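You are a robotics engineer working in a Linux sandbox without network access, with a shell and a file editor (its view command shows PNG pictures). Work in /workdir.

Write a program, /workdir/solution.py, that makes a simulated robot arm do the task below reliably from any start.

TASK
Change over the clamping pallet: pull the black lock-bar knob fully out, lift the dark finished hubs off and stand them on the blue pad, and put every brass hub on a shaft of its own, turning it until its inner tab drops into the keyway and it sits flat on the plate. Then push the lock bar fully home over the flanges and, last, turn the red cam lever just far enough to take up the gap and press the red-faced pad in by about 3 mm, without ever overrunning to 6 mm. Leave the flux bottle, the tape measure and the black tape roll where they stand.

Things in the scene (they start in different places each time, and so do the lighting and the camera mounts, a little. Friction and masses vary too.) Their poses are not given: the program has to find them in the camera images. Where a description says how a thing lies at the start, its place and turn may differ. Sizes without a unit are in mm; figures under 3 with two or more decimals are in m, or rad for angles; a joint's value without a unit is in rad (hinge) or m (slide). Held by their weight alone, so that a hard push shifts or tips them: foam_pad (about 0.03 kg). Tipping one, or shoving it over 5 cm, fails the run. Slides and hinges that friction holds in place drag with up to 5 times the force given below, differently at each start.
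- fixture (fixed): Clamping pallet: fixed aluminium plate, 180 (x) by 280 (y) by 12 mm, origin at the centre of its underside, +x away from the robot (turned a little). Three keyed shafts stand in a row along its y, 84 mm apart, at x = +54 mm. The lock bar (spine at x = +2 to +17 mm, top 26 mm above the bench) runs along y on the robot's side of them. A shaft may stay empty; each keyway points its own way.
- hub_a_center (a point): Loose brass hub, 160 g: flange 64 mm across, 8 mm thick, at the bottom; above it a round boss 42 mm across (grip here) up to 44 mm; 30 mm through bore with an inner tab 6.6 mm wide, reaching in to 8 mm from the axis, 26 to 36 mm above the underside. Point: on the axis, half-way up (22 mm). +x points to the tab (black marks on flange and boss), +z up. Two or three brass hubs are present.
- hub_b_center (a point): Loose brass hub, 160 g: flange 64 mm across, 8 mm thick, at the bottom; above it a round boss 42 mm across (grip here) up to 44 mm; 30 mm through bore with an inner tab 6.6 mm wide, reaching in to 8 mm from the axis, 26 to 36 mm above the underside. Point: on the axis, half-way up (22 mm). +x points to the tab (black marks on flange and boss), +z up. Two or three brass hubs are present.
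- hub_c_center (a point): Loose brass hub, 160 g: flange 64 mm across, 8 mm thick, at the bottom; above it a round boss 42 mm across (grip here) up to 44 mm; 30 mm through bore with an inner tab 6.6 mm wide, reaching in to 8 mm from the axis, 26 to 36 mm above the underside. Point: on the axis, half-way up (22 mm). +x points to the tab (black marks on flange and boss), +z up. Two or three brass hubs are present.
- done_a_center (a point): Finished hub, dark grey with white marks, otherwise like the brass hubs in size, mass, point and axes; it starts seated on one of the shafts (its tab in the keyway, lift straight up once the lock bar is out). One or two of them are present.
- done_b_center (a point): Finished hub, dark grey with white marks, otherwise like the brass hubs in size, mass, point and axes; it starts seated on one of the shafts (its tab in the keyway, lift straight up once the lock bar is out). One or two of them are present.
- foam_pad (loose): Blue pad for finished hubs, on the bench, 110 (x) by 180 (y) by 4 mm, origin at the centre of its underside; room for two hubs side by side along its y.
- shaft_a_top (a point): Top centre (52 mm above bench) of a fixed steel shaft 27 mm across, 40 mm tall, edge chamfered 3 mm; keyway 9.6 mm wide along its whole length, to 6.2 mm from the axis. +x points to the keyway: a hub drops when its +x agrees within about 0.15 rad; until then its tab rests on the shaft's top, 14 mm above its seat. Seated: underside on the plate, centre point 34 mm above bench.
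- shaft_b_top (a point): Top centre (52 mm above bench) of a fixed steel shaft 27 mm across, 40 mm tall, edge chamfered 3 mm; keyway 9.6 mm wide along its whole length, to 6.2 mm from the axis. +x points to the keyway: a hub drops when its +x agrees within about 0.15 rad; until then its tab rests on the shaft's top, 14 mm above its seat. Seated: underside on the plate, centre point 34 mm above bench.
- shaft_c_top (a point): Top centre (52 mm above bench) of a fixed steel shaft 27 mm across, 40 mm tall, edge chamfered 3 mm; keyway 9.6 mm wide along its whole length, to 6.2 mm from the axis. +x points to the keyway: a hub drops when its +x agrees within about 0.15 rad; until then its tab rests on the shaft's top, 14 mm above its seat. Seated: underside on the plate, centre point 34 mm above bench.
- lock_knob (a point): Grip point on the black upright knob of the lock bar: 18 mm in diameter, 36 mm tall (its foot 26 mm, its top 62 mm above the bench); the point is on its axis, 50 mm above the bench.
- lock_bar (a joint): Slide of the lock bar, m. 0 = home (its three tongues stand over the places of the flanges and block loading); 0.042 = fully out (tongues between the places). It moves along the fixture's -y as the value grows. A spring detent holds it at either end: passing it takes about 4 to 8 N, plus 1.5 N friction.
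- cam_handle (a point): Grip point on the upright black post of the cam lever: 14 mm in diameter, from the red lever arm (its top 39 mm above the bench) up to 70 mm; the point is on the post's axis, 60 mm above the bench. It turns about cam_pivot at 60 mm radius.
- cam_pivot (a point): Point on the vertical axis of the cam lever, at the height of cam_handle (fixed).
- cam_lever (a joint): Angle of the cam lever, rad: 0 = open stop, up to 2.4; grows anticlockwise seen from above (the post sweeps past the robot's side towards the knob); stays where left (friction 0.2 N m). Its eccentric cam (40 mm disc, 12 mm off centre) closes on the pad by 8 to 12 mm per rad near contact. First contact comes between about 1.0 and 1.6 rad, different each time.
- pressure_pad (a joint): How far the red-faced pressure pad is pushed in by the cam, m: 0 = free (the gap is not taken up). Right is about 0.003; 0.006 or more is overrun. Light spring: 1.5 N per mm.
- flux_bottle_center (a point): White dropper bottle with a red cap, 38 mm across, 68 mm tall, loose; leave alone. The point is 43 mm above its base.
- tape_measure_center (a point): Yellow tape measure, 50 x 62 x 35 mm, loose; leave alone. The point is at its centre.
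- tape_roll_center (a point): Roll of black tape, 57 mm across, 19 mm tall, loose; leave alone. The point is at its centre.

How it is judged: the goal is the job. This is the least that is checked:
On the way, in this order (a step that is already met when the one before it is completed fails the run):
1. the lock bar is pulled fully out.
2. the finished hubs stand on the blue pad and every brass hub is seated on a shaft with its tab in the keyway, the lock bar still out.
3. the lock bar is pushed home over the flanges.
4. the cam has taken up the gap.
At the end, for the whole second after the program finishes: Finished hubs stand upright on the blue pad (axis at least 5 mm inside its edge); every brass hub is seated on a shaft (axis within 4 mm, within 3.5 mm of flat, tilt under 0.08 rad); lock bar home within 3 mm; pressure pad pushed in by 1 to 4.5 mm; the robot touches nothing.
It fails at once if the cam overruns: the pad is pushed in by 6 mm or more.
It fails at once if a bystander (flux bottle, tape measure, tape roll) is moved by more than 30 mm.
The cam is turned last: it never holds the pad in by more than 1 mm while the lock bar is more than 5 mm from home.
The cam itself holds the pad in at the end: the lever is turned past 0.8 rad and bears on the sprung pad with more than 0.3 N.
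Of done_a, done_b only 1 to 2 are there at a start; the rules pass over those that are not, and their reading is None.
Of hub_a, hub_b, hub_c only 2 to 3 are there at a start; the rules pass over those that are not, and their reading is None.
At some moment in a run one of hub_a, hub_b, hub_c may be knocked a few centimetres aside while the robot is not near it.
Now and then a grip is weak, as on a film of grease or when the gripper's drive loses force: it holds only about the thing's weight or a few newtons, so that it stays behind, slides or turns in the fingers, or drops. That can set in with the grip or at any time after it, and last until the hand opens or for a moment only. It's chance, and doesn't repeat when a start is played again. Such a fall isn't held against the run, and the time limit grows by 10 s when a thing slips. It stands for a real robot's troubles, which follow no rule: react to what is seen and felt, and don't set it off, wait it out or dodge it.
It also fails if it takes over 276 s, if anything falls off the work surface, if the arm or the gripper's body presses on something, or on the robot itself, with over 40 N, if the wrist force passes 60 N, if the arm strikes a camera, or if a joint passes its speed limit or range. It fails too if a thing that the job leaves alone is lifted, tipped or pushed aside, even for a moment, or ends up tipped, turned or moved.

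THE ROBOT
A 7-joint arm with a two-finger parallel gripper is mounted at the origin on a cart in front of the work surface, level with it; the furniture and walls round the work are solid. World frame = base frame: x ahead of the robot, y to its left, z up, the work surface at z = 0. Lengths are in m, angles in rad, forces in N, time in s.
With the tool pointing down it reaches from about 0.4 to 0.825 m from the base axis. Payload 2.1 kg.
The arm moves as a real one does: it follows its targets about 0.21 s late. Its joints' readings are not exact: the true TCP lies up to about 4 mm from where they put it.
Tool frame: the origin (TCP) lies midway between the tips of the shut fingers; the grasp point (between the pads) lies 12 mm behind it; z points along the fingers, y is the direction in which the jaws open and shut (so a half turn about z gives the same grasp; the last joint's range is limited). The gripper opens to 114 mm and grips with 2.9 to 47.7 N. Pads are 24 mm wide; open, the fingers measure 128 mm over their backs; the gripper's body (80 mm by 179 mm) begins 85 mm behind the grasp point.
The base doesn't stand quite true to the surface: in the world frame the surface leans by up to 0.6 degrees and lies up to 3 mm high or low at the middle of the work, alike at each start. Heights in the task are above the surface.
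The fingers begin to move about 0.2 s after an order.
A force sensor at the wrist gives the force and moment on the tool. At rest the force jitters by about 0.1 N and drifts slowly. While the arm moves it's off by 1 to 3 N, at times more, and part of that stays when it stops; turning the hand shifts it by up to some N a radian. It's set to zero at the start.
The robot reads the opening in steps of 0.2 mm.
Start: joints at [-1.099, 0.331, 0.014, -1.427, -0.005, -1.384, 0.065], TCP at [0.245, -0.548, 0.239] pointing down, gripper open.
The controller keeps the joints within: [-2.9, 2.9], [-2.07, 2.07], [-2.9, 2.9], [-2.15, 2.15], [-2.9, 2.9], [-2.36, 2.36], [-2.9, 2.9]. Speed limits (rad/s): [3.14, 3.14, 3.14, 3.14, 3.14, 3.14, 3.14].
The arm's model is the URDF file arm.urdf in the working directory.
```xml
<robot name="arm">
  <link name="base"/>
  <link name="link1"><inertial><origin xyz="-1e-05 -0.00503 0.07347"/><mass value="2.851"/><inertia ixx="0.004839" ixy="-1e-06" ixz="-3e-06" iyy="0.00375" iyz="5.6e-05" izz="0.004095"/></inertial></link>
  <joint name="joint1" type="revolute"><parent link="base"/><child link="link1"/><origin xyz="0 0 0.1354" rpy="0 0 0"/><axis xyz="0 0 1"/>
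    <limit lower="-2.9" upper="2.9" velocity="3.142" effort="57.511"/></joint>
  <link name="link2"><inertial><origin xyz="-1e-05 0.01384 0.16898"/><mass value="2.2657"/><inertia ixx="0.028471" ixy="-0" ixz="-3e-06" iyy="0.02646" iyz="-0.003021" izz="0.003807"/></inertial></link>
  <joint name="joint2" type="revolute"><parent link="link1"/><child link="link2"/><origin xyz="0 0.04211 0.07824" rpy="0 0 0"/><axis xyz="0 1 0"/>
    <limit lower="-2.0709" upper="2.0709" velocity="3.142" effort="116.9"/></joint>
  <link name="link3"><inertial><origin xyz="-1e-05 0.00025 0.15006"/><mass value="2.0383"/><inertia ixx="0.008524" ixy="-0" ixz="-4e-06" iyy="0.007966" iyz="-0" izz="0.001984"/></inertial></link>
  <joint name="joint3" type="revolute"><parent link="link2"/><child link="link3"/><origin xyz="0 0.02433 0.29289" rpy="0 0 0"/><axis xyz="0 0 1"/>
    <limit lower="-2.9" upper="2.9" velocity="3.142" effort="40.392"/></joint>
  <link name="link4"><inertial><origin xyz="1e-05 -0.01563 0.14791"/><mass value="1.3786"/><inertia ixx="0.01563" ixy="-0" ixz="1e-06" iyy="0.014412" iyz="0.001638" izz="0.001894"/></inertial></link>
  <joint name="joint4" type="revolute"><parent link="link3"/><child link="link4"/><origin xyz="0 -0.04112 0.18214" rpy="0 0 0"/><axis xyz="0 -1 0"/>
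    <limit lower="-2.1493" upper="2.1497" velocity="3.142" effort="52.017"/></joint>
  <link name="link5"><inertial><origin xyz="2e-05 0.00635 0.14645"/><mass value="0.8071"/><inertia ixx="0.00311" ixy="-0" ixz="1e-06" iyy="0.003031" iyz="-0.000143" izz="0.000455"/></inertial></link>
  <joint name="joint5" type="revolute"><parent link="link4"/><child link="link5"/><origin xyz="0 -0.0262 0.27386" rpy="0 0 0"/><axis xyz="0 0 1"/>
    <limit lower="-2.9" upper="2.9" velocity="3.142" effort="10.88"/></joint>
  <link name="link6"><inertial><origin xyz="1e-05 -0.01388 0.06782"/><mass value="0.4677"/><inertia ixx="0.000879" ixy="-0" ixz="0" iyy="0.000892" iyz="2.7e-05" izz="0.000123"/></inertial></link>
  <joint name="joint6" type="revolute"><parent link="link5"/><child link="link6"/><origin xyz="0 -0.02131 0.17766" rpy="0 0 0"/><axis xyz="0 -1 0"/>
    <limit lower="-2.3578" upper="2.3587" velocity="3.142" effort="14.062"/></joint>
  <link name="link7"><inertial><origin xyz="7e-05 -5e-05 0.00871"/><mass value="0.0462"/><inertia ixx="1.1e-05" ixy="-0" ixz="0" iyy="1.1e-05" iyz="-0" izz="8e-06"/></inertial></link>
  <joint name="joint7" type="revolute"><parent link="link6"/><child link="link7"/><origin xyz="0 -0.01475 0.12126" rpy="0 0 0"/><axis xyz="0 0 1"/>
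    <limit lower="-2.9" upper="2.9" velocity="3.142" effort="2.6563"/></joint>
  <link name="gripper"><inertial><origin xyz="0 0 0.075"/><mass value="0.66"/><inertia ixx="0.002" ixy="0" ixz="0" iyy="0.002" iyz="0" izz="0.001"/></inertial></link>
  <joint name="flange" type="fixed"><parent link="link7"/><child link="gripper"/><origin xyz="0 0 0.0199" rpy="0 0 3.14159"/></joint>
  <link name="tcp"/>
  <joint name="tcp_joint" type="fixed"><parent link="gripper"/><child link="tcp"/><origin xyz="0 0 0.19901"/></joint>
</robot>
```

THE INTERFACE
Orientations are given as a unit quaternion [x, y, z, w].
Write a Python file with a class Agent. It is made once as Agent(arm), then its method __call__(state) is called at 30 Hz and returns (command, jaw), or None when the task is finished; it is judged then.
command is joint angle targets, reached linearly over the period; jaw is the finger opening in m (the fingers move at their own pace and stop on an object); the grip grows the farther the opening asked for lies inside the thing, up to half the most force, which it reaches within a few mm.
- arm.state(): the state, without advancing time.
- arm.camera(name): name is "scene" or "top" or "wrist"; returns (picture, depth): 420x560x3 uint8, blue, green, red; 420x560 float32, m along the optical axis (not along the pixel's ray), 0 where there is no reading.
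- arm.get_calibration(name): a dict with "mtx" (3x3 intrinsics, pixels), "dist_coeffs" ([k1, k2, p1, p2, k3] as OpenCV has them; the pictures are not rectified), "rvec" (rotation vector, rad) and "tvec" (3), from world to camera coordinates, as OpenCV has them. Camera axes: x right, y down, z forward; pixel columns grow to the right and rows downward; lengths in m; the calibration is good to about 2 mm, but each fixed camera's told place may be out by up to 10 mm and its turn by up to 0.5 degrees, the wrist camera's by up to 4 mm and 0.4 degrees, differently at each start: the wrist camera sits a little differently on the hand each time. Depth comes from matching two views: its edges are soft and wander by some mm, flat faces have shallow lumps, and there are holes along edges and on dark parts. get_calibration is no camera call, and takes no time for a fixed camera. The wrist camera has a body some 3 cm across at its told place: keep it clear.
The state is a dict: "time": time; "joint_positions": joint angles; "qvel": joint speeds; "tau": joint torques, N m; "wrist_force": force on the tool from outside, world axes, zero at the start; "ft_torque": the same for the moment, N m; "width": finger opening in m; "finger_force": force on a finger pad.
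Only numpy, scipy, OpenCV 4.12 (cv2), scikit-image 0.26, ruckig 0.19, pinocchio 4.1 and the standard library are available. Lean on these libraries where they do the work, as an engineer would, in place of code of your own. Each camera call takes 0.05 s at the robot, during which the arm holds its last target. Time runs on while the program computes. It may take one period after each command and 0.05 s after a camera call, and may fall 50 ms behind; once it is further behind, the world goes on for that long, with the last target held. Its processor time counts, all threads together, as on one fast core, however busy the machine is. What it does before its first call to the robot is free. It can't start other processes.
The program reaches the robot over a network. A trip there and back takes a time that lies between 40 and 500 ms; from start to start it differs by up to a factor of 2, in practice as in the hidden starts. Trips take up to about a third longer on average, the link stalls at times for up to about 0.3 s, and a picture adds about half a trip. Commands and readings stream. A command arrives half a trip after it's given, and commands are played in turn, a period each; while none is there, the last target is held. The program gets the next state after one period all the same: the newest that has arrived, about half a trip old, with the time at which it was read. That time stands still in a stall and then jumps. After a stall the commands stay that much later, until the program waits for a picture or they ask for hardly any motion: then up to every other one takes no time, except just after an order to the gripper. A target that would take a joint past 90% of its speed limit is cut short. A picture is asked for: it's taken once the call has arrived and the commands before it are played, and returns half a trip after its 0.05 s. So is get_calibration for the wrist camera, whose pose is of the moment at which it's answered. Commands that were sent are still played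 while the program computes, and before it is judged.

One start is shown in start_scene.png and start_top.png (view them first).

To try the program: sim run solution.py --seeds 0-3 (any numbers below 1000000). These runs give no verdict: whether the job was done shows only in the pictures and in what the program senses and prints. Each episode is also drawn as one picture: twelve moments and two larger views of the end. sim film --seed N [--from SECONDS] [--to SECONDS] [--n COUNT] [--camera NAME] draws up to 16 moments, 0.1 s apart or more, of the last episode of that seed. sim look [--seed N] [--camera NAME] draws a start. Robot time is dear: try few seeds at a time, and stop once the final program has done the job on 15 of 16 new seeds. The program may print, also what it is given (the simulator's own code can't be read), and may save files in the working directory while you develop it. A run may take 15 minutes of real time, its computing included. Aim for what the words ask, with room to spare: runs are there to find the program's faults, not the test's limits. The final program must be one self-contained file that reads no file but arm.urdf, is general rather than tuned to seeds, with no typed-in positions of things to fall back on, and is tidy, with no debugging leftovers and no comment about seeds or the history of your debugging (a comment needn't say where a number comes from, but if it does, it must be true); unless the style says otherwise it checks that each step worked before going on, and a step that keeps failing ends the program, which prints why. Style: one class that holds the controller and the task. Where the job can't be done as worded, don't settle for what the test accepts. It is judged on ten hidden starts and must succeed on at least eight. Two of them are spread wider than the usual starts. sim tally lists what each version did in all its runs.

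View /workdir/start_scene.png

View /workdir/start_top.png

```bash
cd /workdir; ls -la; sim --help; sim run --help; sim film --help; sim look --help; nproc; free -g; which python python3; python3 -c "import matplotlib; print(matplotlib.__version__)"
```

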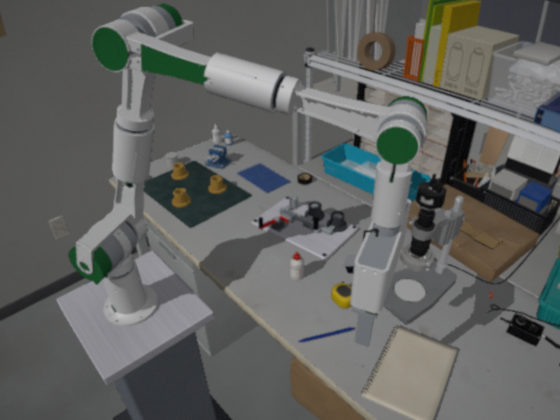

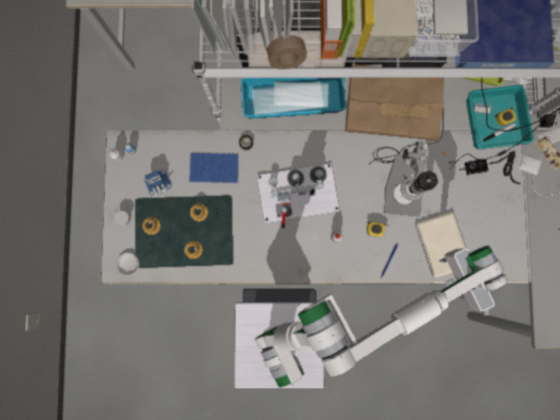

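```text
total 632
drwxr-xr-x  3 agent agent   4096 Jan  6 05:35 .
drwxr-xr-x 23 root  root    4096 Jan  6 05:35 ..
-rw-r--r--  1 agent agent   3466 Jan  1  1970 arm.urdf
drwxr-xr-x  2 agent agent   4096 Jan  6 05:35 pics
-rw-r--r--  1 agent agent 304981 Jan  1  1970 start_scene.png
-rw-r--r--  1 agent agent 323496 Jan  1  1970 start_top.png
usage: sim [-h] {run,look,film,tally} ...

positional arguments:
  {run,look,film,tally}

options:
  -h, --help            show this help message and exit
usage: sim run [-h] [--seeds SEEDS] [--film] program

positional arguments:
  program

options:
  -h, --help     show this help message and exit
  --seeds SEEDS
  --film
usage: sim film [-h] [--seed SEED] [--from START] [--to STOP] [--n N]
                [--camera CAMERA]

options:
  -h, --help       show this help message and exit
  --seed SEED
  --from START
  --to STOP
  --n N
  --camera CAMERA
usage: sim look [-h] [--seed SEED] [--camera CAMERA]

options:
  -h, --help       show this help message and exit
  --seed SEED
  --camera CAMERA
4
               total        used        free      shared  buff/cache   available
Mem:               7           0           7           0           0           7
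Swap:              0           0           0
/bin/python
/bin/python3
Traceback (most recent call last):
  File "<string>", line 1, in <module>
    import matplotlib; print(matplotlib.__version__)
    ^^^^^^^^^^^^^^^^^
ModuleNotFoundError: No module named 'matplotlib'
```

```bash
cd /workdir; cat arm.urdf | head -5; for s in 1 2 3; do sim look --seed $s --camera top; done; sim look --seed 1 --camera wrist; ls pics; sim tally
```

```text
<robot name="arm">
  <link name="base"/>
  <link name="link1"><inertial><origin xyz="-1e-05 -0.00503 0.07347"/><mass value="2.851"/><inertia ixx="0.004839" ixy="-1e-06" ixz="-3e-06" iyy="0.00375" iyz="5.6e-05" izz="0.004095"/></inertial></link>
  <joint name="joint1" type="revolute"><parent link="base"/><child link="link1"/><origin xyz="0 0 0.1354" rpy="0 0 0"/><axis xyz="0 0 1"/>
    <limit lower="-2.9" upper="2.9" velocity="3.142" effort="57.511"/></joint>
picture: /workdir/pics/look_1.png
picture: /workdir/pics/look_2.png
picture: /workdir/pics/look_3.png
picture: /workdir/pics/look_4.png
look_1.png
look_2.png
look_3.png
look_4.png
no runs yet
```

```bash
cd /workdir; python3 -c "
import cv2,numpy as np
I=[cv2.imread(f'pics/look_{i}.png') for i in range(1,5)]
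print([i.shape for i in I])
cv2.imwrite('m.png',np.vstack([np.hstack(I[:2]),np.hstack(I[2:])]))"
```

View /workdir/m.png

```text
[(420, 560, 3), (420, 560, 3), (420, 560, 3), (420, 560, 3)]
```

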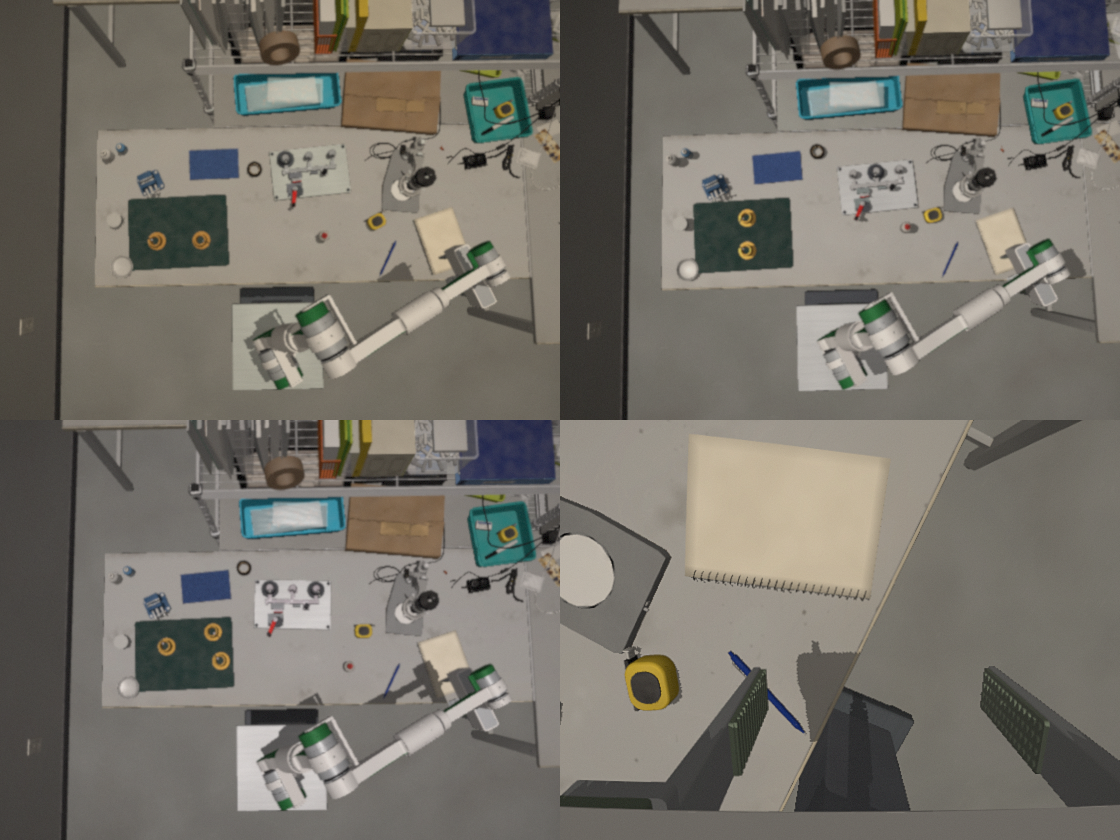

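```bash
cd /workdir; mkdir -p d; cat > probe0.py <<'E'
import numpy as np,pickle
class Agent:
    def __init__(s,arm): s.arm=arm
    def __call__(s,st):
        print(st)
        D={'st':st}
        for n in('top','scene','wrist'):
            D[n]=(s.arm.camera(n),s.arm.get_calibration(n)); print(n,D[n][1],s.arm.state()['time'])
        pickle.dump(D,open('d/p0.pkl','wb'))
E
time sim run probe0.py --seeds 0; ls d
```

```text
seed 0: ran (1.74 s)
  peaks (forces smoothed over 0.04 s; joint_speed as a share of its limit): {'wrist_N': 0.01, 'joint_speed': 0.0}
  printed:
    {'time': 0.0, 'joint_positions': array([-1.09863349,  0.33060322,  0.01726988, -1.4314767 , -0.004516  ,
           -1.38363001,  0.06641593]), 'qvel': array([-0.00321919, -0.00178034, -0.00252566, -0.00054634,  0.00134188,
            0.00410735,  0.0007217 ]), 'tau': array([ 2.64123981e-02, -2.40930881e+01, -9.43692361e-01,  1.00483928e+01,
           -5.93216203e-01, -2.73958024e-01,  1.12532796e-02]), 'wrist_force': array([0., 0., 0.]), 'ft_torque': array([-0.00355897, -0.00230207, -0.00535326]), 'finger_force': 0.0, 'width': 0.113471}
    top {'mtx': array([[510.47533646,   0.        , 280.09400714],
           [  0.        , 510.47533646, 206.91992091],
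           [  0.        ,   0.        ,   1.        ]]), 'dist_coeffs': array([-0.01704591,  0.        ,  0.        ,  0.        ,  0.        ]), 'rvec': array([ 2.16273626, -2.16234328,  0.13704493]), 'tvec': array([0.0042294 , 0.52027825, 1.79489398])} 0.1083
    scene {'mtx': array([[432.44089831,   0.        , 281.84404393],
           [  0.        , 432.44089831, 208.84176985],
           [  0.        ,   0.        ,   1.        ]]), 'dist_coeffs': array([-0.13029742,  0.        ,  0.        ,  0.        ,  0.        ]), 'rvec': array([ 2.07045221, -0.79180412,  0.37833396]), 'tvec': array([-0.38360918,  0.23828102,  1.104935  ])} 0.2333
    wrist {'mtx': array([[362.06057726,   0.        , 278.04705005],
           [  0.        , 362.06057726, 211.94549744],
           [  0.        ,   0.        ,   1.        ]]), 'dist_coeffs': array([-0.05036989,  0.        ,  0.        ,  0.        ,  0.        ]), 'rvec': array([-0.64495299,  2.9930261 ,  0.39625974]), 'tvec': array([0.02207822, 0.54408186, 0.57681528])} 0.4167
1 run
p0.pkl

real	0m5.064s
user	0m0.035s
sys	0m0.000s
```

```bash
cd /workdir; cat > a0.py <<'E'
import numpy as np,pickle,cv2,pinocchio as pin
np.set_printoptions(precision=4,suppress=True)
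D=pickle.load(open('d/p0.pkl','rb'))
m=pin.buildModelFromUrdf('arm.urdf');d=m.createData();f=m.getFrameId('tcp')
pin.framesForwardKinematics(m,d,D['st']['joint_positions']);T=d.oMf[f].homogeneous;print(T)
def P(c):
    M=np.eye(4);M[:3,:3]=cv2.Rodrigues(c['rvec'])[0];M[:3,3]=c['tvec'];return np.linalg.inv(M)
for n in('top','scene','wrist'):print(n,P(D[n][1]))
print(np.linalg.inv(T)@P(D['wrist'][1]))
out=[]
for n in('top','scene','wrist'):
    (im,z),c=D[n]
    u,v=np.meshgrid(np.arange(560.),np.arange(420.))
    r=cv2.undistortPoints(np.stack([u,v],-1).reshape(-1,1,2),c['mtx'],c['dist_coeffs']).reshape(420,560,2)
    X=np.dstack([r*z[...,None],z]);M=P(c);W=X@M[:3,:3].T+M[:3,3]
    h=cv2.applyColorMap(np.clip((W[...,2]+.02)/.12*255,0,255).astype('u1'),cv2.COLORMAP_TURBO);h[z==0]=0
    out.append(np.vstack([im,h]))
    if n=='top':
        for y in np.arange(.7,-.8,-.05):
            print('%5.2f'%y,' '.join('%4d'%(1000*max([-.099]+list(W[(abs(W[...,0]-x)<.025)&(abs(W[...,1]-y)<.025)&(z>0)][:,2]))) for x in np.arange(.2,1.11,.05)))
cv2.imwrite('m.png',np.hstack(out))
E
python3 a0.py
```

View /workdir/m.png

```text
[[ 0.4104 -0.9119 -0.0009  0.2462]
 [-0.9119 -0.4104  0.0041 -0.5455]
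 [-0.0041 -0.0009 -1.      0.2365]
 [ 0.      0.      0.      1.    ]]
top [[-0.0002 -0.9928  0.1198  0.3016]
 [-1.     -0.0006 -0.0065  0.0162]
 [ 0.0065 -0.1198 -0.9928  1.8442]
 [ 0.      0.      0.      1.    ]]
scene [[ 0.7522 -0.3965  0.5263 -0.1985]
 [-0.6586 -0.4255  0.6207 -0.8371]
 [-0.0222 -0.8135 -0.5811  0.8275]
 [ 0.      0.      0.      1.    ]]
wrist [[-0.9113 -0.3978 -0.1062  0.2978]
 [-0.4117  0.8799  0.2373 -0.6065]
 [-0.0009  0.26   -0.9656  0.4155]
 [ 0.      0.      0.      1.    ]]
[[ 0.0014 -0.9667 -0.256   0.0761]
 [ 1.      0.0014  0.0003 -0.0222]
 [ 0.     -0.256   0.9667 -0.1793]
 [ 0.      0.      0.      1.    ]]
 0.70  -99  -99  -99  -99  -99  -99  -99  -99  -99  -99  -99  -99  -99  -99  -99  -99  -99  -99  -99
 0.65  -99    5   12   13   10    8   10   14   10    8   20   20    4  -99  -99  -99  -99  -99  -99
 0.60  -99   26   30   23   19   59   45   28   26   40   82   33    8  -99  -99  -99  -99  -99  -99
 0.55  -99   32   38   36   28   63   47   25   18   30   58   56    5  -99  -99  -99  -99  -99  -99
 0.50  -99   23   37   32   26   30   32   35   63   48   38   23   10  -99  -99  -99  -99  -99  -99
 0.45  -99   27   29   34   42   33   31   61   81   70   23   27    5  -99  -99  -99  -99  -99  -99
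 0.40  -99   18   26   33   48   24   21   55   52   26   24   19    3  -99  -99  -99  -99  -99  -99
 0.35  -99   20   31   31   29   28   34   25   28   31   28   25   27  -99  -99  -99  -99   -8  -99
 0.30  -99   29   22   37   43   39   45   30   34   26   28   29   21  -99  -99  247  132  -99  357
 0.25  -99   24   24   25   32   30   33   32   28   33   34   27   10  431  426  374  594  516  409
 0.20  -99   23   36   29   32   27   18   34   32   36   32   31   25  418  642  680  483  221   57
 0.15  -47   29   29   31   30   19   28   31   30   35   28   32   28  410  712  711  625  157  -99
 0.10  -99   26   21   29   33   32   31   31   33   33   28   30   35  410  712  714  626  150  -99
 0.05  -99   23   21   26   32   29   26   36   33   30   31   32   39  397  637  680  628  226  -99
-0.00  -99   27   30   27   31   30   48   56   42   47   49   33   36  508  537  670  620  -99  -99
-0.05  713   19   24   26   27   21   36   56   61   51   47   36   27  454  533  635  622  437  422
-0.10  714   22   21   25   26   20   31   33   47   68   58   37   33  410  430  538  521  433  390
-0.15  641   28   30   86   77   24   41   34   60   58   44   26   27  407  645  654  630  530  394
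-0.20  -99   38   33   40   41   25   34   36   50   67   31   26   30  413  645  657  620  -99  -99
-0.25  657   33   28   30   26   22   33   37   38   39   37   28   69  410  642  643  627  -99  -99
-0.30  667   24   32   54   57   26   23   26   28   31   26   34   70  412  580  583  579  -99  -99
-0.35  667   25   25   38   50   29   33   32   31   32   34   46   70  413  578  578  576  -99  -99
-0.40  644  633   26   29   32   34   50  252   49  213   40   65   75  414  555  550  538  536  -99
-0.45  619  633  603   27   31   36  344  359  315  249  230   76   82  412  571  579  579  538  -99
-0.50  487  626  631  623   36   37  303  333  231  246  209   72   76  412  570  576  575  -99  -99
-0.55  488  624  627  606   37   37   31  145  -99  118  103   68   69  470  545  547  547  542  -99
-0.60  447  544  103  436   41   36   37   54   50   47   27   57   68  470  480  494  489  485  -99
-0.65  -99  -99  -99  292   40   40   30   31   35   31   26   29   32  470  471  478  476  475  -99
-0.70  -99  -99  -99  147   33   28   33   25   46   53   39   70   71  468  470  474  477  476  -99
-0.75  -99  -99  -99   56   30   29   40   35   40   53   63   63   61  471  474  477  478  480  -99
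```

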